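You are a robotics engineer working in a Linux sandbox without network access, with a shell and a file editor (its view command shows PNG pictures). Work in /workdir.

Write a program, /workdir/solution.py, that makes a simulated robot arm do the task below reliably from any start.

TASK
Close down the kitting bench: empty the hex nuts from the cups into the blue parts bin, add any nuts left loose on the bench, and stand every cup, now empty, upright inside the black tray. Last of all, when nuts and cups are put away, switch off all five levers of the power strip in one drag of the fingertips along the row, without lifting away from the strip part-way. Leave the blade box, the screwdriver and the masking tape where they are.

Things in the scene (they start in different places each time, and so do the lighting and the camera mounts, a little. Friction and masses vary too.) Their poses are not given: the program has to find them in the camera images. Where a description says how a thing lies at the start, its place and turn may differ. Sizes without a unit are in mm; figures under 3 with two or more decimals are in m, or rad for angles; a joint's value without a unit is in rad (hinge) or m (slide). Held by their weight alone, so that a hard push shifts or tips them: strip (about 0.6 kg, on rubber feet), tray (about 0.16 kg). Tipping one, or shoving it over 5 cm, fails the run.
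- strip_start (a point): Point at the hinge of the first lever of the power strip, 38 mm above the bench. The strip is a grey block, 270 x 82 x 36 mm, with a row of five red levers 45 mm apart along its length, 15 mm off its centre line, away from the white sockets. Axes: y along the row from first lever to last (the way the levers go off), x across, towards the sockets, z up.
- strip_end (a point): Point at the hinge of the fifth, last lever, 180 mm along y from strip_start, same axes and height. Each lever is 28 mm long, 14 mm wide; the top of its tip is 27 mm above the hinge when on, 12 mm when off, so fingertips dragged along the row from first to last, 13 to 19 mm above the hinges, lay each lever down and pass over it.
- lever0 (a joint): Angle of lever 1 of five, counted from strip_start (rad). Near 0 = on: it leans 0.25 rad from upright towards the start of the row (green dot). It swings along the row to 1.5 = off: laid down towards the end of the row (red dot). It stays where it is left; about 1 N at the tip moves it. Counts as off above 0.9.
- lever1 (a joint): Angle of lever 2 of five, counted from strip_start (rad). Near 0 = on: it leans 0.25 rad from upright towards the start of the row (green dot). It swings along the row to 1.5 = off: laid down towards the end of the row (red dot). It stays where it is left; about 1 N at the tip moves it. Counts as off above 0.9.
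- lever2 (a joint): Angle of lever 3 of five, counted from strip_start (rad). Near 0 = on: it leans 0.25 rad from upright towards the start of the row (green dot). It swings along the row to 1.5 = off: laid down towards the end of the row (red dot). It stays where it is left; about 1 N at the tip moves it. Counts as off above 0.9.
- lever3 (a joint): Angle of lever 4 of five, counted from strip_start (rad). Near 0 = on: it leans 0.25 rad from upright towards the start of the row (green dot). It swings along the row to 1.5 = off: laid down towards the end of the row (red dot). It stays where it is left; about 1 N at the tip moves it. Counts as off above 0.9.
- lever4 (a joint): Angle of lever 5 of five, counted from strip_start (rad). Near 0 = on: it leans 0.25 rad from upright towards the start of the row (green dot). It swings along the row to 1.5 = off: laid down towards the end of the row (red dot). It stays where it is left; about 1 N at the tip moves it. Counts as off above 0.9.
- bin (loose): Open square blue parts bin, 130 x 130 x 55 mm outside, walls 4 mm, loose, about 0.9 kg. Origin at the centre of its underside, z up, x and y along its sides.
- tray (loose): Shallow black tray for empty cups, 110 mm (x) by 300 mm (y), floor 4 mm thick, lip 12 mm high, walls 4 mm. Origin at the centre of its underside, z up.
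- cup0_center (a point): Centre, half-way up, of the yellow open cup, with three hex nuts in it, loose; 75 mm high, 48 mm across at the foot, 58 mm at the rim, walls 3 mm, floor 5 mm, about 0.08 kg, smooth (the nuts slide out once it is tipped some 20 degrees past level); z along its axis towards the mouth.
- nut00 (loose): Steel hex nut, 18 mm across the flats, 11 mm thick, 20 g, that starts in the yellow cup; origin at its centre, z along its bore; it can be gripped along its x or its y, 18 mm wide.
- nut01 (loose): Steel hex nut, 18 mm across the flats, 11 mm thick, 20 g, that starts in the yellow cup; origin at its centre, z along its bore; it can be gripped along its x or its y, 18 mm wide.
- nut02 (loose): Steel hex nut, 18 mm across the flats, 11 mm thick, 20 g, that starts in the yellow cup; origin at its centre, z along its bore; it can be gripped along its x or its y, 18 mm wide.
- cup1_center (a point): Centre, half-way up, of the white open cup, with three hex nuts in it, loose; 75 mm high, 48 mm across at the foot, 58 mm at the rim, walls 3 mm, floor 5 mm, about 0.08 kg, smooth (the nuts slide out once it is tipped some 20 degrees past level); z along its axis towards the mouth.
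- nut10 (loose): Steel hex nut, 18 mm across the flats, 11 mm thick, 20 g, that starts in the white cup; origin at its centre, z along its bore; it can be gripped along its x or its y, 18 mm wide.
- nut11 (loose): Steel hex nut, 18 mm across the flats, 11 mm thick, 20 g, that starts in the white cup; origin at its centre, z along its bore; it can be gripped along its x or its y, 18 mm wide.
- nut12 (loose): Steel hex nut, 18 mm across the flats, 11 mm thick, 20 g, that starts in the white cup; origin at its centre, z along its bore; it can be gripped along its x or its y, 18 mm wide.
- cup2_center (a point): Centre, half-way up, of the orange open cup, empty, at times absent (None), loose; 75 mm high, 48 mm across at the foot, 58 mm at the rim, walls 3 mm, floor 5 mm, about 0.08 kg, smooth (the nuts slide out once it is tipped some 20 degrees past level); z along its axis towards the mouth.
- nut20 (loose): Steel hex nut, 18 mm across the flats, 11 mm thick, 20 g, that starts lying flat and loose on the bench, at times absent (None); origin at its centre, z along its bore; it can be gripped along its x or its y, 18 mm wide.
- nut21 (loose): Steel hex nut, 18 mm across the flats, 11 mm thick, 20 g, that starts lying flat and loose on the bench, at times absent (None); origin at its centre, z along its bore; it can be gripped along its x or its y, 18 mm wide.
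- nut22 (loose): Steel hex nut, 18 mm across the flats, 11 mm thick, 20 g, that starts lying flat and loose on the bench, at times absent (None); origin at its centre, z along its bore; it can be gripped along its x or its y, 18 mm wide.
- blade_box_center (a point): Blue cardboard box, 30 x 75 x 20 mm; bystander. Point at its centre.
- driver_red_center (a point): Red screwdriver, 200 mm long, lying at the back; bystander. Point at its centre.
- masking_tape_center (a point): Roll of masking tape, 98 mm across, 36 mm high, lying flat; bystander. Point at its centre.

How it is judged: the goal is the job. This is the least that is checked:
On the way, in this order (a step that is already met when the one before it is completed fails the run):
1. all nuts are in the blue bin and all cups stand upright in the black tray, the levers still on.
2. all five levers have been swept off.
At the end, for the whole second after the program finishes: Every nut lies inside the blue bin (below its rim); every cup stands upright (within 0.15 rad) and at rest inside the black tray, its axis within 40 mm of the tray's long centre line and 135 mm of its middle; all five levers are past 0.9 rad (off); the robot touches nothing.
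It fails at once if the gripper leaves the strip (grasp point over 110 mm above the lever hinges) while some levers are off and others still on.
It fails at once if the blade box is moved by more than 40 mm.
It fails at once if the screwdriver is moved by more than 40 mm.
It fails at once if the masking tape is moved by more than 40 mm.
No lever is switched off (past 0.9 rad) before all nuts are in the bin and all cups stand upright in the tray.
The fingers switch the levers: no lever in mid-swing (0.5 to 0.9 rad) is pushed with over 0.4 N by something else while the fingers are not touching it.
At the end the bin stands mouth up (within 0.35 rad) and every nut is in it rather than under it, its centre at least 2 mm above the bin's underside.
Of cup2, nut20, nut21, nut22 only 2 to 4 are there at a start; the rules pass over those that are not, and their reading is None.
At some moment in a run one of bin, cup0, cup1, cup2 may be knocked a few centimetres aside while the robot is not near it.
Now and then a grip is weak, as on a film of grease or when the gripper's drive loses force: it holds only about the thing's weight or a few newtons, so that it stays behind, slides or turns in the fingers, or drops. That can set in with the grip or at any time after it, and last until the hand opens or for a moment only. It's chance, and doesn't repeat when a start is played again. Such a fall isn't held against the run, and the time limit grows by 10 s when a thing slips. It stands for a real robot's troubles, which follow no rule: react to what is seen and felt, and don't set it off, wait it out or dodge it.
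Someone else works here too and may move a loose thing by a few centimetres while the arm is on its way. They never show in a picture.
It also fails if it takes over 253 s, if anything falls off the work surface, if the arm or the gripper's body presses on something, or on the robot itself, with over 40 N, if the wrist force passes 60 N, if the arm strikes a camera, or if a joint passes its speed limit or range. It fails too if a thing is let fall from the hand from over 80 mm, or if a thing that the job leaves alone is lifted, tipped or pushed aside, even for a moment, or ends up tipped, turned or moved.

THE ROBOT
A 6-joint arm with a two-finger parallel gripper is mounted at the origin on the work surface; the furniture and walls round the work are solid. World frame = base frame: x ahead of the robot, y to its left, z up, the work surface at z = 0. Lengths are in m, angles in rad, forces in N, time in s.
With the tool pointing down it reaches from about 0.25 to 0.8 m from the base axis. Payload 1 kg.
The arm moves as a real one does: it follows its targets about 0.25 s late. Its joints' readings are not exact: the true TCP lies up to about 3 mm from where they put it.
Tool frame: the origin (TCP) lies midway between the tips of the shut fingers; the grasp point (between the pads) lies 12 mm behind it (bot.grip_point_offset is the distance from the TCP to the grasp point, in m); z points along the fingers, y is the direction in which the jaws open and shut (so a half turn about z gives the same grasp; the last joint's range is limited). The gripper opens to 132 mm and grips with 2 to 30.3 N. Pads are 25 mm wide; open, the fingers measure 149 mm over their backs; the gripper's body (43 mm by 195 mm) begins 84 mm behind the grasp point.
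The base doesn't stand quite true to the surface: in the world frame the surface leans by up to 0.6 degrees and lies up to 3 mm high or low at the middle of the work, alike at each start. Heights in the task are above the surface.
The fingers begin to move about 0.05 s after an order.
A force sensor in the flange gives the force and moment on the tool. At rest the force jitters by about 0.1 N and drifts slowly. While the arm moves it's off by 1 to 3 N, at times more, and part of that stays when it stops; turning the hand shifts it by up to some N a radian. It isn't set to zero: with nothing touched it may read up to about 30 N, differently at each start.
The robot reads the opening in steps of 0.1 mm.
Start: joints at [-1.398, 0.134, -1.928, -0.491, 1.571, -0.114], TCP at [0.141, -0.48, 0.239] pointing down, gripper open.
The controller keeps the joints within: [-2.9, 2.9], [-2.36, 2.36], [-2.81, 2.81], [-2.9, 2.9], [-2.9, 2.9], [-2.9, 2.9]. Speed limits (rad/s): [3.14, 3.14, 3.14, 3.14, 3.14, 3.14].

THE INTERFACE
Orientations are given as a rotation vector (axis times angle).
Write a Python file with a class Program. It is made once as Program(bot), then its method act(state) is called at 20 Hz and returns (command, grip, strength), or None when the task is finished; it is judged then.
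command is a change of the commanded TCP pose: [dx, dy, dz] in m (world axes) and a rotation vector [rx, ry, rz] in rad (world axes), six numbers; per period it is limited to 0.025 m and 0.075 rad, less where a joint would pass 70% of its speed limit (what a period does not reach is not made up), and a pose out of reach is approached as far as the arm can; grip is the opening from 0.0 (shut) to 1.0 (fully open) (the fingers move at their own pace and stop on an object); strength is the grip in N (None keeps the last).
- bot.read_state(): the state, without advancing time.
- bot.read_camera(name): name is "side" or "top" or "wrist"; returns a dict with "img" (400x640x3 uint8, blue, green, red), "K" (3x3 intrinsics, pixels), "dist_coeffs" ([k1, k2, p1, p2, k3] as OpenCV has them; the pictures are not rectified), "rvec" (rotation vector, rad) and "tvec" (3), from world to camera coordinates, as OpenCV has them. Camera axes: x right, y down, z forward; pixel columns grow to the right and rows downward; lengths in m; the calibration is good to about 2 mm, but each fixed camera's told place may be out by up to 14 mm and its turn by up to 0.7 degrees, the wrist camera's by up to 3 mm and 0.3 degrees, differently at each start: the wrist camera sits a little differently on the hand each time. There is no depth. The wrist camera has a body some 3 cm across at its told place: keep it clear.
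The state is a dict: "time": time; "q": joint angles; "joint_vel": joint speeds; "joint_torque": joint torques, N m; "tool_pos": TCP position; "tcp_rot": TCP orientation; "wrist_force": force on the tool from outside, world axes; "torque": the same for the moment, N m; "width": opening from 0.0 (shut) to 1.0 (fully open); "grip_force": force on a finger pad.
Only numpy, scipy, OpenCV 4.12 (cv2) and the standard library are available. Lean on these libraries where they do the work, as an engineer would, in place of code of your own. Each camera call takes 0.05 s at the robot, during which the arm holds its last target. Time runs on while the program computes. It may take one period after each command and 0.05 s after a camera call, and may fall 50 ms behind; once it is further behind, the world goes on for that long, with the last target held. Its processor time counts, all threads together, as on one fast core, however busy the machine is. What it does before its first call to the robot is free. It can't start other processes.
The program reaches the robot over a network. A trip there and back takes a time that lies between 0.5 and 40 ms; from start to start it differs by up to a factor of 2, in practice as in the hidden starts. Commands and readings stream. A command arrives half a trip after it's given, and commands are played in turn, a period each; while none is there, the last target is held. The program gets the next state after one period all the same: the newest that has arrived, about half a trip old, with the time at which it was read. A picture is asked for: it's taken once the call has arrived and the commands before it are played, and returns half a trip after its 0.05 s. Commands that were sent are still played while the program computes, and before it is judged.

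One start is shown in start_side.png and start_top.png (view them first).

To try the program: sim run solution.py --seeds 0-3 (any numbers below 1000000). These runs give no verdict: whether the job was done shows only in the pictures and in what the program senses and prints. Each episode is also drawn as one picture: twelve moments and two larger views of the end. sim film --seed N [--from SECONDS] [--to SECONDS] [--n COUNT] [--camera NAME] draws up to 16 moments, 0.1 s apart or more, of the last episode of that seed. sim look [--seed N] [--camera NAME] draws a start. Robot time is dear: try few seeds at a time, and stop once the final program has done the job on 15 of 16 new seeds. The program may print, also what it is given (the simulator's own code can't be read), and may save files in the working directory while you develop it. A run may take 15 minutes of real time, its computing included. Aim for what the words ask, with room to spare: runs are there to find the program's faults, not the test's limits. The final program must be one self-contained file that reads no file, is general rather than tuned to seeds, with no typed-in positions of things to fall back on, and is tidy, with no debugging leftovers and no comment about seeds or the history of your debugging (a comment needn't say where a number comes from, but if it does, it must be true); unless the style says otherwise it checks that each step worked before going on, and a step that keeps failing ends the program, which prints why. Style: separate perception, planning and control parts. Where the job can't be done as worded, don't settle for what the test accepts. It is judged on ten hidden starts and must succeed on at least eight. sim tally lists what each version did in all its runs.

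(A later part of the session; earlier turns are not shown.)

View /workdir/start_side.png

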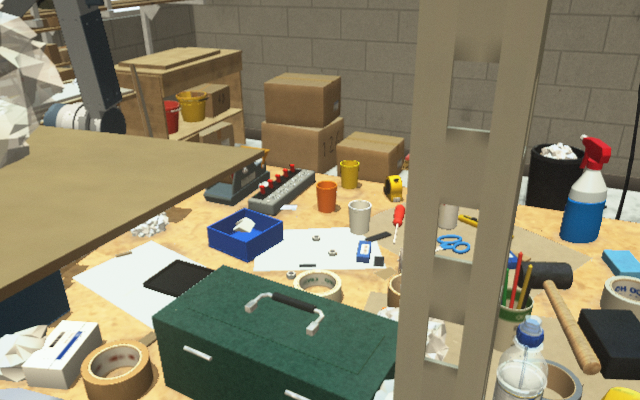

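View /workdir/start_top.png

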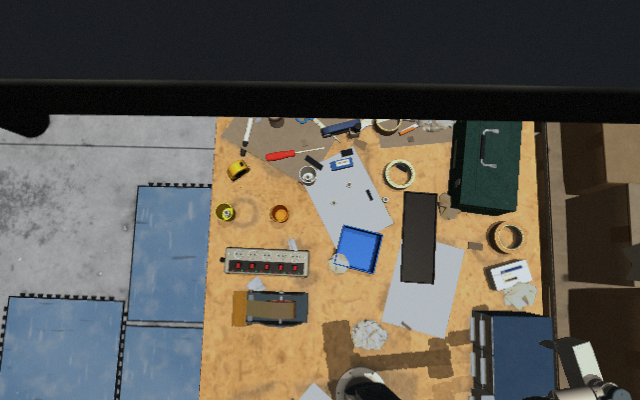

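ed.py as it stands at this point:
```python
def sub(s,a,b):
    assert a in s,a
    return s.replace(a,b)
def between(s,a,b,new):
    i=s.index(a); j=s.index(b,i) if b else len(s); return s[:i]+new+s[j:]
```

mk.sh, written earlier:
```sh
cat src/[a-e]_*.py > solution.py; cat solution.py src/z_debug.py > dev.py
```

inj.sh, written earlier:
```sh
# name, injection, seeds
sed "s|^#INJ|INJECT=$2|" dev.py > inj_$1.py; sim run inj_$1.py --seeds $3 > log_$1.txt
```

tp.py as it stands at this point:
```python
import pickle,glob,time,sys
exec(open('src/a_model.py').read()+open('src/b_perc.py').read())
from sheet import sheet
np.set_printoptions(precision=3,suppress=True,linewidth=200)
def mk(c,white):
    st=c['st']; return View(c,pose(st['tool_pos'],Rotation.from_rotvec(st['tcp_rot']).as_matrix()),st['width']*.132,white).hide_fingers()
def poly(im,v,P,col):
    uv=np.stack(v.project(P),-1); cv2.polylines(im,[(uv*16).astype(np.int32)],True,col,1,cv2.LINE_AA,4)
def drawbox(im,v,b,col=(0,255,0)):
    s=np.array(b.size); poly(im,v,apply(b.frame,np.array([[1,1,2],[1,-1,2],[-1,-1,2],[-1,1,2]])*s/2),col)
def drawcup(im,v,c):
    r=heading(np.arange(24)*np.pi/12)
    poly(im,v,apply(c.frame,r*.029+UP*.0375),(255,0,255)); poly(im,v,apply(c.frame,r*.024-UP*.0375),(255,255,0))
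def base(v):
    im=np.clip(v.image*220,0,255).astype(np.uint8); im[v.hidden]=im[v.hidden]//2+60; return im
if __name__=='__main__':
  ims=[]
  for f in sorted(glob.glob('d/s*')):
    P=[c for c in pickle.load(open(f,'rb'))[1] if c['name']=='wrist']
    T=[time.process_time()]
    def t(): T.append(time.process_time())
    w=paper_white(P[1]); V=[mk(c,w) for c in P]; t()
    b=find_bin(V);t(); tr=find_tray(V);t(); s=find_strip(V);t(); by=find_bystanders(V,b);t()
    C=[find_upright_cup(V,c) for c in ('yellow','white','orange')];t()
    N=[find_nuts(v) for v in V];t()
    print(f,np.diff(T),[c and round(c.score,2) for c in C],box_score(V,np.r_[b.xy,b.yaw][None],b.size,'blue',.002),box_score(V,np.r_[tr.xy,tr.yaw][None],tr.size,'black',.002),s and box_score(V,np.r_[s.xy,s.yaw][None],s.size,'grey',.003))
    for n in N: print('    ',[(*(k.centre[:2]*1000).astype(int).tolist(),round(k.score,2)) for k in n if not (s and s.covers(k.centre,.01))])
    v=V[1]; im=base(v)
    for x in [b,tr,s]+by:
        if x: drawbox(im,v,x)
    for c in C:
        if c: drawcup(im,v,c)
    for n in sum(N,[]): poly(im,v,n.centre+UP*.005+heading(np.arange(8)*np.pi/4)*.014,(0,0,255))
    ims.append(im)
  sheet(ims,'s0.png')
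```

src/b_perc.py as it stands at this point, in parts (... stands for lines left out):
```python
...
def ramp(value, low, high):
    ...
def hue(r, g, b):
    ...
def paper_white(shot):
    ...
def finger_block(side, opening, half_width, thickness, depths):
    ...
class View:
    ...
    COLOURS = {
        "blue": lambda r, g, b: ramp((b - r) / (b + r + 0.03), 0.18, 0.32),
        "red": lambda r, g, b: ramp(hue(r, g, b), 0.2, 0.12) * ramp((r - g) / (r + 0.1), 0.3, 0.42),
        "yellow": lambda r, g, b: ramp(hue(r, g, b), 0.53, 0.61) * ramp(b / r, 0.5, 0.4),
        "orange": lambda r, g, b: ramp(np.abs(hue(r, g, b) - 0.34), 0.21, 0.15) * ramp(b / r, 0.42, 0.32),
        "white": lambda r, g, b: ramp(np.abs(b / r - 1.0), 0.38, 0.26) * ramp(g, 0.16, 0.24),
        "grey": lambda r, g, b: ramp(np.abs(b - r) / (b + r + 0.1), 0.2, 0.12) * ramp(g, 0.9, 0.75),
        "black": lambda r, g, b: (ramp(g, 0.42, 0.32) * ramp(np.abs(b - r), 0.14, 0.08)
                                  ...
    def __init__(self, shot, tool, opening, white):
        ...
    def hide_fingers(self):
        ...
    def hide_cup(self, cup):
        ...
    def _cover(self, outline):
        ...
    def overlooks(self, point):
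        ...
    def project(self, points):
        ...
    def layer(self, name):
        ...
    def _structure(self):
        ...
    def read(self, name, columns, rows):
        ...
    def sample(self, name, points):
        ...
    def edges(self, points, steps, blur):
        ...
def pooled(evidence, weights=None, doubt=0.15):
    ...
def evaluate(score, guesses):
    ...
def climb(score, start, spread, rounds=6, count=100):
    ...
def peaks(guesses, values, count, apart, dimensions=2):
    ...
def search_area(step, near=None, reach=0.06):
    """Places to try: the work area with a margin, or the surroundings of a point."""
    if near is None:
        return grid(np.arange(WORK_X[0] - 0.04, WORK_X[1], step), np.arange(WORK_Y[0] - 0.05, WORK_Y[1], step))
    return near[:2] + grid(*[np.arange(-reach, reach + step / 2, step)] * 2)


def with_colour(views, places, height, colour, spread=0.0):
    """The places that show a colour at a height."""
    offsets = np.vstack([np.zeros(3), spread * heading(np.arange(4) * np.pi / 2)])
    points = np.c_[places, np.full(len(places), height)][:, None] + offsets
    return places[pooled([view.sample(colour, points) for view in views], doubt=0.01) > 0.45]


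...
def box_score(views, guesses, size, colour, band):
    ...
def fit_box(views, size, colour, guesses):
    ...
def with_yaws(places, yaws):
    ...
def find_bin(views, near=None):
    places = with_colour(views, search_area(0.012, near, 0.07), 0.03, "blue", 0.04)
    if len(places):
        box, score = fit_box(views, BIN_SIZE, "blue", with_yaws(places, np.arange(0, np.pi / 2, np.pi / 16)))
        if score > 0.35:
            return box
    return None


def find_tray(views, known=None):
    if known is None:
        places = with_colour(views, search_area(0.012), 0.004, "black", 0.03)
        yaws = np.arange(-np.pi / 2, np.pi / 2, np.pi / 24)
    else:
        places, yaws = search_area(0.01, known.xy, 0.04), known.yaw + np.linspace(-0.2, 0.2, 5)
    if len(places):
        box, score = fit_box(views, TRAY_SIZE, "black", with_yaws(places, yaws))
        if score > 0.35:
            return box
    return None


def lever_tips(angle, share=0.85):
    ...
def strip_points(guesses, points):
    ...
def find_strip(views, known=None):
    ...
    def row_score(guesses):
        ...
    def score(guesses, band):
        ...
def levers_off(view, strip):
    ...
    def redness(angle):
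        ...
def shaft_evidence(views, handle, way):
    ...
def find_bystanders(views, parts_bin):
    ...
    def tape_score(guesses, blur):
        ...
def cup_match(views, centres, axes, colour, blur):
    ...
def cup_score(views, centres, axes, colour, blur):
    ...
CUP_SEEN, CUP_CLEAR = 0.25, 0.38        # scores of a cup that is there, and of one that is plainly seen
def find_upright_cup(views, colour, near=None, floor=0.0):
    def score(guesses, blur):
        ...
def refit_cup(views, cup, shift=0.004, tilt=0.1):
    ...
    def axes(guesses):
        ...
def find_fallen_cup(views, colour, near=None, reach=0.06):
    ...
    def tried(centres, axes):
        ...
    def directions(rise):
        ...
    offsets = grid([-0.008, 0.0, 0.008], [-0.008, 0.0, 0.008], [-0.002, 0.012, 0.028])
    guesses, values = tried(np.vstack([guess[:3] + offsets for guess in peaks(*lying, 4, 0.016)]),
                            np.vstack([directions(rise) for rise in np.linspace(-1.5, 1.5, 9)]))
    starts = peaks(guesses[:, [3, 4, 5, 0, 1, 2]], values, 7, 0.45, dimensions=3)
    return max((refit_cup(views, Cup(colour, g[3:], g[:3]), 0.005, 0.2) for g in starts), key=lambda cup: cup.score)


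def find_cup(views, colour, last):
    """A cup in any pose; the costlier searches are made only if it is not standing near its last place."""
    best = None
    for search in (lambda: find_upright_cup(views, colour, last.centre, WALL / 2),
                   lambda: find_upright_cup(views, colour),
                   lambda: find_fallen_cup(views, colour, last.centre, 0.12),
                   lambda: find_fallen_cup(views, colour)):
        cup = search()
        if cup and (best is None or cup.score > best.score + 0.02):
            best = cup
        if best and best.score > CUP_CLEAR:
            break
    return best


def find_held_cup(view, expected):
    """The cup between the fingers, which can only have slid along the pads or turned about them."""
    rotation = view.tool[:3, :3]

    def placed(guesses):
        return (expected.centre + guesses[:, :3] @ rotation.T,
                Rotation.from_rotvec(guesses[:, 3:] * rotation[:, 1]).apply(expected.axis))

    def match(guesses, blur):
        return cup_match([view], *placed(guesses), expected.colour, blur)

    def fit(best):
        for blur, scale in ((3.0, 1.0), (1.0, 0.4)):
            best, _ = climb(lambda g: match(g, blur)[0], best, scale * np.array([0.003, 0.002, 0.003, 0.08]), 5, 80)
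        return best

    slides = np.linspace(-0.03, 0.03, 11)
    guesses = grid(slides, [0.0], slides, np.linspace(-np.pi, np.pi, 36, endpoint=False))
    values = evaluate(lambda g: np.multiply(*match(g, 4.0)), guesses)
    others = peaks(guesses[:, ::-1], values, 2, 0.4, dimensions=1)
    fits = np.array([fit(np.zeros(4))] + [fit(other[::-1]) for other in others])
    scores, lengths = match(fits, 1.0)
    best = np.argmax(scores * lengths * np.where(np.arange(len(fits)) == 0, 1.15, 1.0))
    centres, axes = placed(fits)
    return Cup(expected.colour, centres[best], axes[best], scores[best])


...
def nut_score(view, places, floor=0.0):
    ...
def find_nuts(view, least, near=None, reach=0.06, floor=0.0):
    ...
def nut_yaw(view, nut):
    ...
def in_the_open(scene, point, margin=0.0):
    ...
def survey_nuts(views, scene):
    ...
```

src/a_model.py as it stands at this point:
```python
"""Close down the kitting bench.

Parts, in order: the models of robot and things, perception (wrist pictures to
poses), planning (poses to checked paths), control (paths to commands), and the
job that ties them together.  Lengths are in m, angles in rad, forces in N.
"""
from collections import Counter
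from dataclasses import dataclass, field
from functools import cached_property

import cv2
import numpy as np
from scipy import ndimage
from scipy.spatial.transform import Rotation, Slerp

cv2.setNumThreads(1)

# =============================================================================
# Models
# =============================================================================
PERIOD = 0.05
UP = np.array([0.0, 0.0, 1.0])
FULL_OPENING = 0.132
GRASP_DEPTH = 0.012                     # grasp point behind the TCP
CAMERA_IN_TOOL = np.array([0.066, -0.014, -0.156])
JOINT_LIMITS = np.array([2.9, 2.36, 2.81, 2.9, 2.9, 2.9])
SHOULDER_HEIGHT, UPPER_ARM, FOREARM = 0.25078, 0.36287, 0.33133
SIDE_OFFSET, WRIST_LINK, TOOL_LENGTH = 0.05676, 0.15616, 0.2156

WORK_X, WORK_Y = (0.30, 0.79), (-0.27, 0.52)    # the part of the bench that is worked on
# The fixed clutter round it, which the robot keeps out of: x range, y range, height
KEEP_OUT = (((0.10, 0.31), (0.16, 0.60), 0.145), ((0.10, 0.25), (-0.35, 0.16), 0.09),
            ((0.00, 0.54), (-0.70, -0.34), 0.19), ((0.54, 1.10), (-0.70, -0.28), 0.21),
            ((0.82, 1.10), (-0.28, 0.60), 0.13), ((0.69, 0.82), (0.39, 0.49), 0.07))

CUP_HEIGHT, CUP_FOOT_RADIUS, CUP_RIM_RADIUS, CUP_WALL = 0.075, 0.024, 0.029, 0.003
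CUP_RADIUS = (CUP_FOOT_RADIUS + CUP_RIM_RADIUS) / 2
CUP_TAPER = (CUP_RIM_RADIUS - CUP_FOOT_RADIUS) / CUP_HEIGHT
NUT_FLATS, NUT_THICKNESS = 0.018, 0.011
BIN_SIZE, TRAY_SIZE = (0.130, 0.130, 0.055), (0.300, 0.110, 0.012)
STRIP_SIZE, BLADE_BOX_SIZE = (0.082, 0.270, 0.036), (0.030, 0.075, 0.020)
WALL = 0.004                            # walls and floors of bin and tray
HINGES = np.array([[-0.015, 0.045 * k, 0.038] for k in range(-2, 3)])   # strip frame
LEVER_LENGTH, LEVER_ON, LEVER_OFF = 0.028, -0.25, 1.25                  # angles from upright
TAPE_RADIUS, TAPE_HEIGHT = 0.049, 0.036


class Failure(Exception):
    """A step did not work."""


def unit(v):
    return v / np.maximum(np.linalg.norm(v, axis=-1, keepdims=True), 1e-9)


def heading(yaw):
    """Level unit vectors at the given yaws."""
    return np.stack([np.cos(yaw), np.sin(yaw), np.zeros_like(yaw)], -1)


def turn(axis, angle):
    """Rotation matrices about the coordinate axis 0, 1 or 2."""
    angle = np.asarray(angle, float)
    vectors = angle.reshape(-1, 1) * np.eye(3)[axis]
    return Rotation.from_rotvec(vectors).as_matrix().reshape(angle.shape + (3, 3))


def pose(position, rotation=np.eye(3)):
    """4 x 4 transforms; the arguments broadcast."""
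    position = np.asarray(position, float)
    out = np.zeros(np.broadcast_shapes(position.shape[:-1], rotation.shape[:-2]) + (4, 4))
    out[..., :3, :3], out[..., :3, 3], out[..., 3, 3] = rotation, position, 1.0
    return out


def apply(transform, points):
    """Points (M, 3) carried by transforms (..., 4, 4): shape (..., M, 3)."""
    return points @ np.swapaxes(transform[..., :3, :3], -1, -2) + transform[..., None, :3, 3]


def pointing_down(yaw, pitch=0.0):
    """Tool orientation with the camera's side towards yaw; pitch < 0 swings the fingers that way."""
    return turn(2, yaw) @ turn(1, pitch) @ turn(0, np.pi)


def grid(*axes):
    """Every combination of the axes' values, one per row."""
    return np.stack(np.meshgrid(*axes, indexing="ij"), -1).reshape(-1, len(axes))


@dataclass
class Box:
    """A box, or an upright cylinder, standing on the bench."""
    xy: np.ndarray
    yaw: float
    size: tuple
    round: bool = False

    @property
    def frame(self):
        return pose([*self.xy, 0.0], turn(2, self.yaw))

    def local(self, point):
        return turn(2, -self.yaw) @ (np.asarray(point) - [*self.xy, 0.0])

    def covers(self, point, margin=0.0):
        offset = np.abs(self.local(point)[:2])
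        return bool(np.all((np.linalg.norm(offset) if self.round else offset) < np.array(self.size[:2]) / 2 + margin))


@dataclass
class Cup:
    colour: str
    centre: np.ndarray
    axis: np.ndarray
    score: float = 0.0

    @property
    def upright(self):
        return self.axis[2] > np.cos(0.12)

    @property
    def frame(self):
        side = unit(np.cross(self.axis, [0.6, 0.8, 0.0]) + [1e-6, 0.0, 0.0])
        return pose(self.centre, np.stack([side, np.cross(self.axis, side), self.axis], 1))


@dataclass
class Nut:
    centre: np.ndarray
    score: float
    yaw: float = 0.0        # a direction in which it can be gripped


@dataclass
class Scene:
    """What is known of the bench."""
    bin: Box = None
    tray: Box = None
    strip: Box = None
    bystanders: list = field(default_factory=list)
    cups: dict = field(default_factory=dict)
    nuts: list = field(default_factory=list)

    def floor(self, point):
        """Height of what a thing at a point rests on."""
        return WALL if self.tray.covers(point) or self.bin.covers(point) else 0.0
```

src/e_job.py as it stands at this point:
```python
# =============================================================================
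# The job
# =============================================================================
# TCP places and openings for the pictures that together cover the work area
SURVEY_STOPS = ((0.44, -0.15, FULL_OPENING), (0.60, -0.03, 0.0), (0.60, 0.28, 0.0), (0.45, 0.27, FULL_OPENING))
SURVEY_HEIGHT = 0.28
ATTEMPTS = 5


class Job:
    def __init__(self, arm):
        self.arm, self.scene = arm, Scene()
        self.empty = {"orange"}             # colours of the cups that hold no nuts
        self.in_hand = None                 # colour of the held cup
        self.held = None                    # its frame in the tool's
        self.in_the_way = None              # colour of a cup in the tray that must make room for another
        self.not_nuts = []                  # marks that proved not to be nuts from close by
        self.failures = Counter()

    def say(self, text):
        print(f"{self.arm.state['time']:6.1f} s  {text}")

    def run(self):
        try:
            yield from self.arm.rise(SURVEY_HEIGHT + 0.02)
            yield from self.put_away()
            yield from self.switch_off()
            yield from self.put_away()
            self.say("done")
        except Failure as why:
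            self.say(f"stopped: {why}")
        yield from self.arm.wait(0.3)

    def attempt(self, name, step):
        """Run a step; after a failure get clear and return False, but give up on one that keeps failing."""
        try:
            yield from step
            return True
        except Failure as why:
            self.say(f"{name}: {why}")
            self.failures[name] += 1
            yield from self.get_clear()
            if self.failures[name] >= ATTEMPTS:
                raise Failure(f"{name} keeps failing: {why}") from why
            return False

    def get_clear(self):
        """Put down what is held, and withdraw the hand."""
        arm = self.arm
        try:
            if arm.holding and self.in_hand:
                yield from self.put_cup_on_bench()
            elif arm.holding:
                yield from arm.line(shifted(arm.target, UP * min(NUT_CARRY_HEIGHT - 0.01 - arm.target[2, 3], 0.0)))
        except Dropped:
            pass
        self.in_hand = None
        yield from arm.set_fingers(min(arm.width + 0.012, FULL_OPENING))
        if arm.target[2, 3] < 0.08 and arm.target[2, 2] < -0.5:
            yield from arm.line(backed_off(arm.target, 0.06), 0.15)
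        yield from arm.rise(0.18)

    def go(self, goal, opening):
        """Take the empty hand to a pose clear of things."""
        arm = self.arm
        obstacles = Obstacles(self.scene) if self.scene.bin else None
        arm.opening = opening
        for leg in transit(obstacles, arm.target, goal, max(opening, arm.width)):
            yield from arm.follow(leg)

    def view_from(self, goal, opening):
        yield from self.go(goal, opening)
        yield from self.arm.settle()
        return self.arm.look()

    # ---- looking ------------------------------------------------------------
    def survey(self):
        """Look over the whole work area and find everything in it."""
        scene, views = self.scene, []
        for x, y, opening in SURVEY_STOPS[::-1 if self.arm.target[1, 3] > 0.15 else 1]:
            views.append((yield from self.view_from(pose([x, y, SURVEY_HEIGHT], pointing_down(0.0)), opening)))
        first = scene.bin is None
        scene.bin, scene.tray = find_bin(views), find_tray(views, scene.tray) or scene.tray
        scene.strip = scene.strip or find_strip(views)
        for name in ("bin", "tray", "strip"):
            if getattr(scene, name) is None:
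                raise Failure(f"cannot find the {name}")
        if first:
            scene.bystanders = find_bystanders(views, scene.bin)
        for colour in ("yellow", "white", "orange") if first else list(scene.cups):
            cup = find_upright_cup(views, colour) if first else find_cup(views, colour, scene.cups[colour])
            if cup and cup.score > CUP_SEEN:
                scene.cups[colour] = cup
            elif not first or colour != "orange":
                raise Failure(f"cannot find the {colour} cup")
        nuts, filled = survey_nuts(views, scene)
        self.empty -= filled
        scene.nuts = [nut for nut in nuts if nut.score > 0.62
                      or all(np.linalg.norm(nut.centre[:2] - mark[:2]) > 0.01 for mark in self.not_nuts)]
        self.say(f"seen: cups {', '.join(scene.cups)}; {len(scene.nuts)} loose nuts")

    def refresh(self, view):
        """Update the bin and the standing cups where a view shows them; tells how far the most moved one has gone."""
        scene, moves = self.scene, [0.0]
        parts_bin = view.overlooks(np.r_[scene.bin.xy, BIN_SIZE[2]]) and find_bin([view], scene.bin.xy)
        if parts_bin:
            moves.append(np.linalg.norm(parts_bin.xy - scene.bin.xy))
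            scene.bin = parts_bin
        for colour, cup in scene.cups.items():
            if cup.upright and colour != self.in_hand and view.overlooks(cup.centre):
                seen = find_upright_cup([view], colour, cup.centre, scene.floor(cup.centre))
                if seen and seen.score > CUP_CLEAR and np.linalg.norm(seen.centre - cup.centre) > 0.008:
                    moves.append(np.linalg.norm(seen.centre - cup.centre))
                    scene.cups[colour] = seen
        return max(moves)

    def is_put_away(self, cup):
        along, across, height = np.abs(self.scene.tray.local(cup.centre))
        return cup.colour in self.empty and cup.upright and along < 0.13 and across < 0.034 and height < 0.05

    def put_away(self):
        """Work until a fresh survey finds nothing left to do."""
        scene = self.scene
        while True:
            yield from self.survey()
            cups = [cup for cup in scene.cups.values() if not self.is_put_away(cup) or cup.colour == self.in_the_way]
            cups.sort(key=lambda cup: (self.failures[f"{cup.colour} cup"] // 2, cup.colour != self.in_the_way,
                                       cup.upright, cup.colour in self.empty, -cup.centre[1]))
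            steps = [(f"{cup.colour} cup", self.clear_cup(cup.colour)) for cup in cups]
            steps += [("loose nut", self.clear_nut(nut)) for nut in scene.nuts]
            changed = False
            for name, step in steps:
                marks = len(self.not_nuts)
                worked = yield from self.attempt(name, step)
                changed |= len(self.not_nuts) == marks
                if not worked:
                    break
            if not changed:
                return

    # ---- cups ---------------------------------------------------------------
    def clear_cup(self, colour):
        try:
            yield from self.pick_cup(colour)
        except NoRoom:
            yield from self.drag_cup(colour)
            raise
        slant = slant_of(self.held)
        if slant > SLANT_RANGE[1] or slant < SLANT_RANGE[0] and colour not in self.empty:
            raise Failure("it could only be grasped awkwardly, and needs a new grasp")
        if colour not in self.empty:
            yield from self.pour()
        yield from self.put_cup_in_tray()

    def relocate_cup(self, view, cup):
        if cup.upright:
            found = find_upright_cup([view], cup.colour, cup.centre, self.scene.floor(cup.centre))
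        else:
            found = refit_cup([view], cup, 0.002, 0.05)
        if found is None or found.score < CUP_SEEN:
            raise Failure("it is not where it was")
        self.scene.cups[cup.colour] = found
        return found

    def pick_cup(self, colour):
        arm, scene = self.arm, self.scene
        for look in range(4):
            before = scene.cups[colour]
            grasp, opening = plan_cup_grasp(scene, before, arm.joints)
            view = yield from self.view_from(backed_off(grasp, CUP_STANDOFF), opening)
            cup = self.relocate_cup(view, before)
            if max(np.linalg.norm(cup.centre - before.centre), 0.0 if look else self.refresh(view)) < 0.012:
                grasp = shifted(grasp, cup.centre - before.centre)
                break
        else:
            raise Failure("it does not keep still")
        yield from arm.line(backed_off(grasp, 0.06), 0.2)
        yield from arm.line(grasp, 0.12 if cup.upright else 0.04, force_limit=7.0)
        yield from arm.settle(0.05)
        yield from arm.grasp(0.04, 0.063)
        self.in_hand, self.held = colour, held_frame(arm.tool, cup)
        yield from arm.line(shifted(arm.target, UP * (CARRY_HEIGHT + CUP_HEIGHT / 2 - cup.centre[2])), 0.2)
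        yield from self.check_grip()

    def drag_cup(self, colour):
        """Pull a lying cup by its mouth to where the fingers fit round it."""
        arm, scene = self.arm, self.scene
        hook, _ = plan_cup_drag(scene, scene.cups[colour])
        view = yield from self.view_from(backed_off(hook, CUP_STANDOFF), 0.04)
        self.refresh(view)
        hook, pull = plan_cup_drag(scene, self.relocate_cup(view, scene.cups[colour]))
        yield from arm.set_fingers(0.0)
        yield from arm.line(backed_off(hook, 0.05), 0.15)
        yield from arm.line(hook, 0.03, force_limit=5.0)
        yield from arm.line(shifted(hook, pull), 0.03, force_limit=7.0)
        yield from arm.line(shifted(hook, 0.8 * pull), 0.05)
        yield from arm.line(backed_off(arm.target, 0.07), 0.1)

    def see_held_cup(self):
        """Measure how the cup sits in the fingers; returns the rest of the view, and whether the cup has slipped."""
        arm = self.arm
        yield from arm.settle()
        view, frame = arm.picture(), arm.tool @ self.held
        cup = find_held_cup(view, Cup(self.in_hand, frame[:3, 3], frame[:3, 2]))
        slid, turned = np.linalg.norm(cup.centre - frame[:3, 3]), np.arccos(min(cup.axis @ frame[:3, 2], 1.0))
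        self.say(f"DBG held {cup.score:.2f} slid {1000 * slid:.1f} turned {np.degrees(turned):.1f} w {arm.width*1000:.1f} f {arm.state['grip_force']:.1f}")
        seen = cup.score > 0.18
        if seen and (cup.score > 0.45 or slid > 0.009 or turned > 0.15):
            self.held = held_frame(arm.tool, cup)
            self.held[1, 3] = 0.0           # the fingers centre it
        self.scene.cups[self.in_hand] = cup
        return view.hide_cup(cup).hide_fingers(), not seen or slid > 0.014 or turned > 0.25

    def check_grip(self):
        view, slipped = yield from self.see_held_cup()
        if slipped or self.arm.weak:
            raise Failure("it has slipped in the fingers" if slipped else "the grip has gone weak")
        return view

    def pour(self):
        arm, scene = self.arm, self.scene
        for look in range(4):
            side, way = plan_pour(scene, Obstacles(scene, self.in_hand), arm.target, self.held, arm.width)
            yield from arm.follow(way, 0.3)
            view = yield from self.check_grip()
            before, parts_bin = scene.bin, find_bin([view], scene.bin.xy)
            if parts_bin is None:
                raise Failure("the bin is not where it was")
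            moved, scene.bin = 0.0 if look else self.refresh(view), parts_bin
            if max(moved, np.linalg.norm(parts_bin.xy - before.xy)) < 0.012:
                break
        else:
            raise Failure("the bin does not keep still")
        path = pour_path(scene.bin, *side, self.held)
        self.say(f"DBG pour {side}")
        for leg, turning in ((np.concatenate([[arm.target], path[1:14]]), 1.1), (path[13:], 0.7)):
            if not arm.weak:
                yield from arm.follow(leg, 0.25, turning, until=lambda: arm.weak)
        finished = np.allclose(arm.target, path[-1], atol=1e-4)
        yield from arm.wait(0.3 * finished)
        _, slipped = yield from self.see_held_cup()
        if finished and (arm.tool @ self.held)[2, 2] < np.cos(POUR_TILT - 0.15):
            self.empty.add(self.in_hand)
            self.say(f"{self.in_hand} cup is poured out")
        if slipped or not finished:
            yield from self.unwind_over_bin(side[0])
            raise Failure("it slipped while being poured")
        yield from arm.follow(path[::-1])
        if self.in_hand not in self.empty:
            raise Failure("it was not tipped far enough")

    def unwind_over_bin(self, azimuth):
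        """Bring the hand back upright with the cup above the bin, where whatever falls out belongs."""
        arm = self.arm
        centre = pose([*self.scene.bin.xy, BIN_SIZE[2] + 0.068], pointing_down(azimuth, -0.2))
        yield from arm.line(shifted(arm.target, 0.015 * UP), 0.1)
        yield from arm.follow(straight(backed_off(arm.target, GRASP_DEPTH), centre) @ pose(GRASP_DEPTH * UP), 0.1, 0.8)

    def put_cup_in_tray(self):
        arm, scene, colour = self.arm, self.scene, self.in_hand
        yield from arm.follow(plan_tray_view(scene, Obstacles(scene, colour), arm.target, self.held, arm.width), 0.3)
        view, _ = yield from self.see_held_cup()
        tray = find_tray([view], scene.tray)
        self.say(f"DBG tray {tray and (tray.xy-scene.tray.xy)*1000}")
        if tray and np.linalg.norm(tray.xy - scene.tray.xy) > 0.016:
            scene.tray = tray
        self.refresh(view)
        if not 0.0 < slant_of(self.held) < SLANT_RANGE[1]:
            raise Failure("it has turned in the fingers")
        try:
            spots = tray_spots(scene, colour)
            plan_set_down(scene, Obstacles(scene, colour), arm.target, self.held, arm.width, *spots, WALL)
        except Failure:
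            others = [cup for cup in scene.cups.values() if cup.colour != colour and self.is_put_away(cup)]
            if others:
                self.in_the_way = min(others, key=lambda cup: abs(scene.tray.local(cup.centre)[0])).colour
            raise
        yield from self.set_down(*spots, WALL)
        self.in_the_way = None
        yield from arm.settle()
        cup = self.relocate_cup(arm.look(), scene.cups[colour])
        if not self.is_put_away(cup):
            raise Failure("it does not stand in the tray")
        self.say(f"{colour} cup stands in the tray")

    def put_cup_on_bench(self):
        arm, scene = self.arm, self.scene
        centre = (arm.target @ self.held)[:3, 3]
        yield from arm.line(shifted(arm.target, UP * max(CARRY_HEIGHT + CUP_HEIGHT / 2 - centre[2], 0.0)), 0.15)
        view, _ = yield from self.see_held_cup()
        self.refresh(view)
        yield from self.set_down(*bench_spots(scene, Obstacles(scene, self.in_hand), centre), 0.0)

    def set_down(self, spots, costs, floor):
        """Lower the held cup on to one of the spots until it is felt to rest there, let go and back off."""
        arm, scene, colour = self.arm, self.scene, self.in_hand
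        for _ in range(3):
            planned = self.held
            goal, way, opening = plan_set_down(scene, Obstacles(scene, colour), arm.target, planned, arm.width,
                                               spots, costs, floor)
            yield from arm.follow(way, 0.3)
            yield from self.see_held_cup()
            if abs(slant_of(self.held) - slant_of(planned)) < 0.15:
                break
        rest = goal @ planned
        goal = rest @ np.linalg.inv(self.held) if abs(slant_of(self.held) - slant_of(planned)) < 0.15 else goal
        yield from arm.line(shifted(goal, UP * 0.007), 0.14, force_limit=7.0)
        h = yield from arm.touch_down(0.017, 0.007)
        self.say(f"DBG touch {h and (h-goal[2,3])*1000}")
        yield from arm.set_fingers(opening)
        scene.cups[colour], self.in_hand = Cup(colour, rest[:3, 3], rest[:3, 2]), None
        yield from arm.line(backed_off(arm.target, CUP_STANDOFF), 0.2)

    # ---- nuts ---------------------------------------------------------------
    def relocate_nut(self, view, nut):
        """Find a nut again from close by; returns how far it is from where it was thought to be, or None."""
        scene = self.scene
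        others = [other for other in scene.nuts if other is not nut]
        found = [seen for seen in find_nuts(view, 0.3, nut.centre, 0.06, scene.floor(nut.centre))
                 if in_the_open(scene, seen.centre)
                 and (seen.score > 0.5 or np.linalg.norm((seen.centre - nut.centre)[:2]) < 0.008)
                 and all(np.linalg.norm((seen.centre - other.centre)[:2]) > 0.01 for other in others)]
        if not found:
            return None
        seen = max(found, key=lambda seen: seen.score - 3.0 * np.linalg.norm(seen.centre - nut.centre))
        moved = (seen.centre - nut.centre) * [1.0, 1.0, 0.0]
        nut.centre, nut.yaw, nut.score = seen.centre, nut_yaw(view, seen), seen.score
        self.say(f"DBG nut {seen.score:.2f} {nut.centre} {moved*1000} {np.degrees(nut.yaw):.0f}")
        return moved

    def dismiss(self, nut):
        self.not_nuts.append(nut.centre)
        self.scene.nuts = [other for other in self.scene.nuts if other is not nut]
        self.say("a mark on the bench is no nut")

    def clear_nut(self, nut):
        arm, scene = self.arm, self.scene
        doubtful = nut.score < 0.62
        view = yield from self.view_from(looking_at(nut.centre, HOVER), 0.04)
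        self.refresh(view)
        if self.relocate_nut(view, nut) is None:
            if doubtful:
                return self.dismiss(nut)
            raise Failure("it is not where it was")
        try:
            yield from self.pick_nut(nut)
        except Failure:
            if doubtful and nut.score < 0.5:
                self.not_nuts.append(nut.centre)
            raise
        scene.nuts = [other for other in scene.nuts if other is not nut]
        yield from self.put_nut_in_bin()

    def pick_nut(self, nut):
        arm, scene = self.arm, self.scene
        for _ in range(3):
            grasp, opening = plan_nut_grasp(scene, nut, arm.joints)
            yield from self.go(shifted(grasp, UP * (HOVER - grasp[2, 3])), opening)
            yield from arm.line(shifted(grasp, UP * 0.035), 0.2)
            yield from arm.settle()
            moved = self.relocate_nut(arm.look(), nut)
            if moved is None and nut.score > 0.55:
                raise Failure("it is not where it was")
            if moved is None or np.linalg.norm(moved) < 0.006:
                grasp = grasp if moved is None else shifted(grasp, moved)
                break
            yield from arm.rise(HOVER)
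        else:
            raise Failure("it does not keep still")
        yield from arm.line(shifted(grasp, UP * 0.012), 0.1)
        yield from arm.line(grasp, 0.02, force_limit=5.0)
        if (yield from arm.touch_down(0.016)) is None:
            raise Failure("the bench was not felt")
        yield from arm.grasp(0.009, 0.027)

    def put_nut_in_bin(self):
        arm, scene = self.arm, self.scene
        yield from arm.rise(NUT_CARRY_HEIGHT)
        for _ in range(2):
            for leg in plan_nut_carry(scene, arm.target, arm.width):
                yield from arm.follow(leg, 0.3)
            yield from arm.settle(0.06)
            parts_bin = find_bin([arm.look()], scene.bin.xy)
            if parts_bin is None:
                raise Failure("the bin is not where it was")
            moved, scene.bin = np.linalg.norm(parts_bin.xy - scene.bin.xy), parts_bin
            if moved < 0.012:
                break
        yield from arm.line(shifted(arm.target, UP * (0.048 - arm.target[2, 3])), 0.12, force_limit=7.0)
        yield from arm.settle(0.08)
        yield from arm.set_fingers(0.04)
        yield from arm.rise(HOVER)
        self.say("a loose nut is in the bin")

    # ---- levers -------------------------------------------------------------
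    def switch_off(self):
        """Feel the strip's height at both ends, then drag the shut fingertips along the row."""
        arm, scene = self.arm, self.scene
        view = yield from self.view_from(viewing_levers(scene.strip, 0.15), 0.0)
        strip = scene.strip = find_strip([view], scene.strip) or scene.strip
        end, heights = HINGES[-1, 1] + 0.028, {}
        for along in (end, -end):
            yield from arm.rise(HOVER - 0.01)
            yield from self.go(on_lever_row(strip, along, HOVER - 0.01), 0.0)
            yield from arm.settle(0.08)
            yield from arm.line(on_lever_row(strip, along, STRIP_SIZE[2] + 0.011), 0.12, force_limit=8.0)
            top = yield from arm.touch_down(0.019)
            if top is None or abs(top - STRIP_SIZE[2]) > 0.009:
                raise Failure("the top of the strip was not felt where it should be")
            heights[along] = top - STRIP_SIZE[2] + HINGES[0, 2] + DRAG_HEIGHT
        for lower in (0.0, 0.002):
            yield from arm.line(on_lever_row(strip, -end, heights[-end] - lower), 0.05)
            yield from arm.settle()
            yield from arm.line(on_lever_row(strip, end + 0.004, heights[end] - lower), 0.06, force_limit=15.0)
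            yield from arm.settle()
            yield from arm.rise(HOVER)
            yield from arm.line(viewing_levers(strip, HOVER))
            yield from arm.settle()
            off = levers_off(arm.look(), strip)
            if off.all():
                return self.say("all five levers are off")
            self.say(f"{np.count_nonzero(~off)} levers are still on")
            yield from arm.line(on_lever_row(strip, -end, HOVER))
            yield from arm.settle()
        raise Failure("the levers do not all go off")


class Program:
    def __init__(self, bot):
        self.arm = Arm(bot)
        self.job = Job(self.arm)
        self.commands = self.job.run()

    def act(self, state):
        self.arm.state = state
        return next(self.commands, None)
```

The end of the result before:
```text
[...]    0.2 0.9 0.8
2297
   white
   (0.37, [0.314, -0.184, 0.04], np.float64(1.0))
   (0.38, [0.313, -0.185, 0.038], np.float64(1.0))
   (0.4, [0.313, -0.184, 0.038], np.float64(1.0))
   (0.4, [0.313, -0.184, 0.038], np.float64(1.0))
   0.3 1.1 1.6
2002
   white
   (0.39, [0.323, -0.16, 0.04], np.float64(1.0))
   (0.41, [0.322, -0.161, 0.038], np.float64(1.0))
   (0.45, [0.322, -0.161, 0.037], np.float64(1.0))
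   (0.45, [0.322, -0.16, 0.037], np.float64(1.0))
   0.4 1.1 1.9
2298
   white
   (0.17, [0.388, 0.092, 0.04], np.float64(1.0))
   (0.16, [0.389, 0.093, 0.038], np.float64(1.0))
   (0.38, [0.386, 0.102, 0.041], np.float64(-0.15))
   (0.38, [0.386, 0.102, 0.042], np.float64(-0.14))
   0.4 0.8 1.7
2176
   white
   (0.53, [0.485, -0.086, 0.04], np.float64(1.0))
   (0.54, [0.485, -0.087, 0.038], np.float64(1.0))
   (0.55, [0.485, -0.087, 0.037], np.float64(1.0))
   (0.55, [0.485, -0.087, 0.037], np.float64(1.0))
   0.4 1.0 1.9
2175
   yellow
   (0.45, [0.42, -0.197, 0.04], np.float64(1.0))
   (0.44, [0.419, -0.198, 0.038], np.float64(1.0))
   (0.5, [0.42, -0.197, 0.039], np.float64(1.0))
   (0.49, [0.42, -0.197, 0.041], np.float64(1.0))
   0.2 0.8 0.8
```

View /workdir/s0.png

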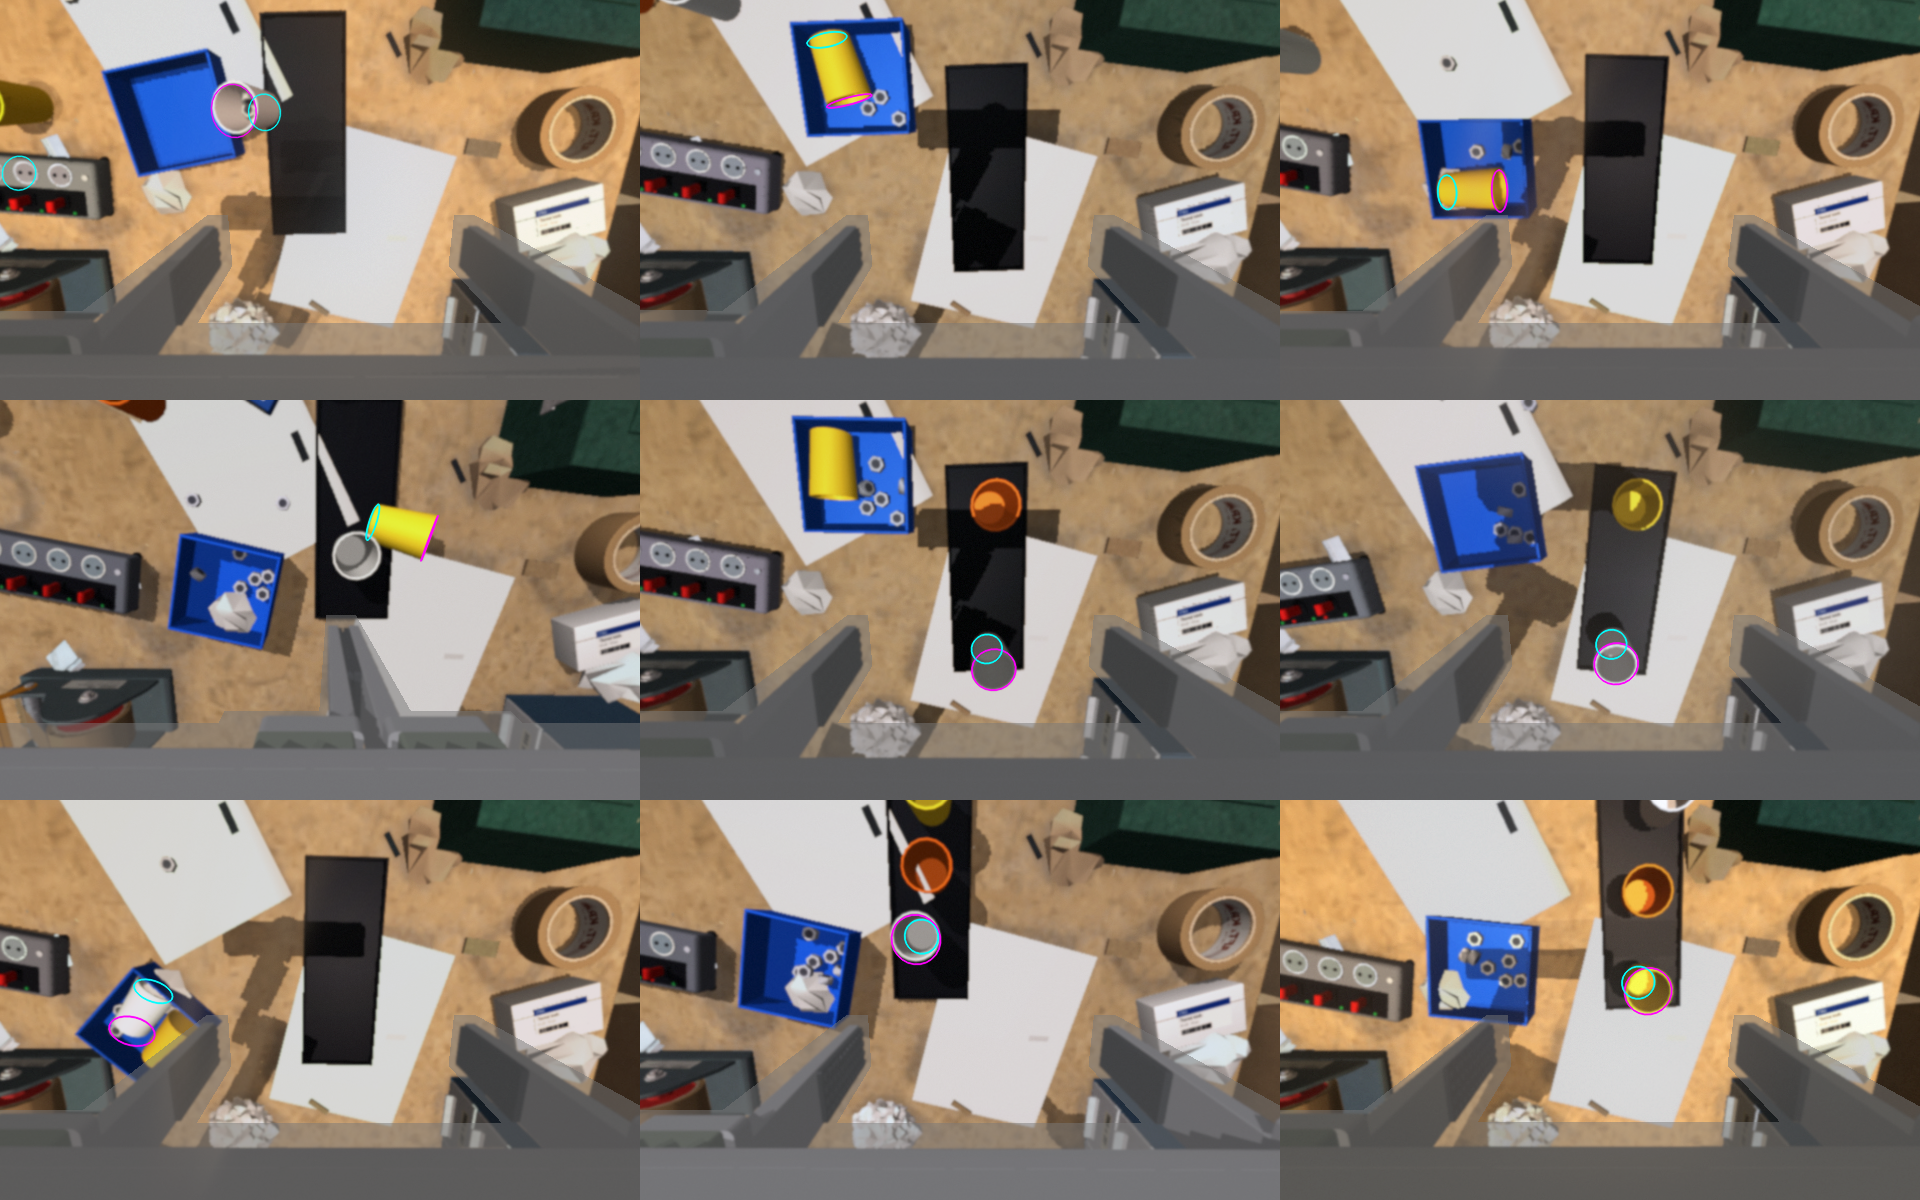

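```bash
cd /workdir; python3 - <<'E'
from ed import *
s=open('src/b_perc.py').read()
s=between(s,"def find_cup(","def find_held_cup",'''def find_cup(views, colour, last):
    """A cup in any pose; the costlier searches are made only if it is not standing near its last place."""
    def standing(near):
        cup = find_upright_cup(views, colour, near, WALL / 2)
        if cup is None:
            return None
        free = refit_cup(views, cup, 0.003, 0.1)
        return free if free.score > cup.score + 0.06 and not free.upright else replace(cup, score=free.score)

    best = None
    for search in (lambda: standing(last.centre), lambda: find_fallen_cup(views, colour, last.centre, 0.12),
                   lambda: standing(None), lambda: find_fallen_cup(views, colour)):
        cup = search()
        if cup and (best is None or cup.score > best.score + 0.02):
            best = cup
        if best and best.score > CUP_CLEAR:
            break
    return best


''')
s=sub(s,"def with_colour(views, places, height, colour, spread=0.0):","def with_colour(views, places, height, colour, spread=0.0, least=0.45):")
s=sub(s,"doubt=0.01) > 0.45]","doubt=0.01) > least]")
s=sub(s,'0.03, "blue", 0.04)','0.03, "blue", 0.045, 0.3)')
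s=sub(s,"        if score > 0.35:\n            return box\n    return None\n\n\ndef find_tray","        if score > 0.3:\n            return box\n    return None\n\n\ndef find_tray")
open('src/b_perc.py','w').write(s)
s=open('src/a_model.py').read()
s=sub(s,"import dataclass, field","import dataclass, field, replace")
open('src/a_model.py','w').write(s)
s=open('src/e_job.py').read()
s=sub(s,'''        while True:
            yield from self.survey()''','''        for _ in range(3 * ATTEMPTS):
            yield from self.survey()''')
s=sub(s,'''            if not changed:
                return
''','''            if not changed:
                return
        raise Failure("things do not stay put away")
''')
open('src/e_job.py','w').write(s)
E
sh mk.sh
sh inj.sh b "('drop',lambda j,a:j.in_hand and (a.tool@j.held)[2,2]<-0.4,0.5)" 18-21
grep -v "DBG" log_b.txt -h
```

```text
seed 18: ran (122.08 s, 8.88 s of it while the program computed)
  peaks (forces smoothed over 0.04 s; joint_speed as a share of its limit): {'wrist_N': 26.15, 'joint_speed': 0.52}; upsets: ['cup0 knocked at 7.2 s', 'bin was moved 35 mm at 16.8 s']
  printed:
       7.2 s  seen: cups yellow, white, orange; 2 loose nuts
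    INJECT drop 21.125
      21.5 s  yellow cup: it dropped from the fingers
      29.7 s  seen: cups yellow, white, orange; 2 loose nuts
      37.6 s  yellow cup: the hand met something
      45.7 s  seen: cups yellow, white, orange; 2 loose nuts
      60.6 s  white cup is poured out
      70.2 s  white cup stands in the tray
      84.8 s  orange cup stands in the tray
      90.8 s  yellow cup: the hand met something
      98.8 s  seen: cups yellow, white, orange; 2 loose nuts
     104.8 s  yellow cup: the hand met something
     112.8 s  seen: cups yellow, white, orange; 2 loose nuts
     118.7 s  yellow cup: the hand met something
     120.5 s  stopped: yellow cup keeps failing: the hand met something
    d/r2504.pkl
seed 19: ran (147.14 s, 5.0 s of it while the program computed)
  peaks (forces smoothed over 0.04 s; joint_speed as a share of its limit): {'wrist_N': 10.32, 'joint_speed': 0.54}; upsets: ['cup1 knocked at 15.6 s']
  printed:
       7.1 s  seen: cups yellow, white; 2 loose nuts
    INJECT drop 19.3083
      19.7 s  yellow cup: it dropped from the fingers
      27.4 s  seen: cups yellow, white; 2 loose nuts
      27.4 s  yellow cup: no room to grasp it or to pull it clear
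      33.3 s  seen: cups yellow, white; 2 loose nuts
      45.5 s  white cup is poured out
      55.5 s  white cup stands in the tray
      55.5 s  yellow cup: no room to grasp it or to pull it clear
      63.9 s  seen: cups yellow, white; 2 loose nuts
      77.2 s  yellow cup is poured out
      87.2 s  yellow cup stands in the tray
     100.4 s  a loose nut is in the bin
     113.4 s  a loose nut is in the bin
     119.4 s  seen: cups yellow, white; 0 loose nuts
     139.1 s  all five levers are off
     145.1 s  seen: cups yellow, white; 0 loose nuts
     145.1 s  done
    d/r2506.pkl
seed 20: ran (192.46 s, 4.75 s of it while the program computed)
  peaks (forces smoothed over 0.04 s; joint_speed as a share of its limit): {'wrist_N': 13.17, 'joint_speed': 0.52}; upsets: ['bin was moved 26 mm at 15.1 s']
  printed:
       7.0 s  seen: cups yellow, white, orange; 3 loose nuts
    INJECT drop 19.725
      20.1 s  yellow cup: it dropped from the fingers
      27.7 s  seen: cups yellow, white, orange; 3 loose nuts
      34.9 s  yellow cup: it could only be grasped awkwardly, and needs a new grasp
      49.5 s  seen: cups yellow, white, orange; 3 loose nuts
      61.7 s  white cup is poured out
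      71.4 s  white cup stands in the tray
      86.8 s  orange cup stands in the tray
     100.6 s  yellow cup is poured out
     110.1 s  yellow cup stands in the tray
     114.5 s  loose nut: it is not where it was
     122.3 s  seen: cups yellow, white, orange; 3 loose nuts
     134.8 s  a loose nut is in the bin
     146.1 s  a loose nut is in the bin
     158.5 s  a loose nut is in the bin
     164.5 s  seen: cups yellow, white, orange; 0 loose nuts
     184.4 s  all five levers are off
     190.3 s  seen: cups yellow, white, orange; 0 loose nuts
     190.3 s  done
    d/r2508.pkl
seed 21: ran (166.03 s, 3.62 s of it while the program computed)
  peaks (forces smoothed over 0.04 s; joint_speed as a share of its limit): {'wrist_N': 15.34, 'joint_speed': 0.53}; upsets: ['bin knocked at 41.8 s']
  printed:
       7.2 s  seen: cups yellow, white; 3 loose nuts
    INJECT drop 18.4833
      18.8 s  yellow cup: it dropped from the fingers
      26.8 s  seen: cups yellow, white; 3 loose nuts
      34.2 s  yellow cup: it could only be grasped awkwardly, and needs a new grasp
      49.6 s  seen: cups yellow, white; 3 loose nuts
      62.8 s  white cup is poured out
      72.8 s  white cup stands in the tray
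      85.9 s  yellow cup is poured out
      96.0 s  yellow cup stands in the tray
     109.0 s  a loose nut is in the bin
     120.2 s  a loose nut is in the bin
     132.0 s  a loose nut is in the bin
     138.2 s  seen: cups yellow, white; 0 loose nuts
     158.1 s  all five levers are off
     164.0 s  seen: cups yellow, white; 0 loose nuts
     164.0 s  done
    d/r2510.pkl
seed 18 drawn, picture: /workdir/pics/film_49_18.png
seed 19 drawn, picture: /workdir/pics/film_49_19.png
seed 20 drawn, picture: /workdir/pics/film_49_20.png
seed 21 drawn, picture: /workdir/pics/film_49_21.png
4 run
```

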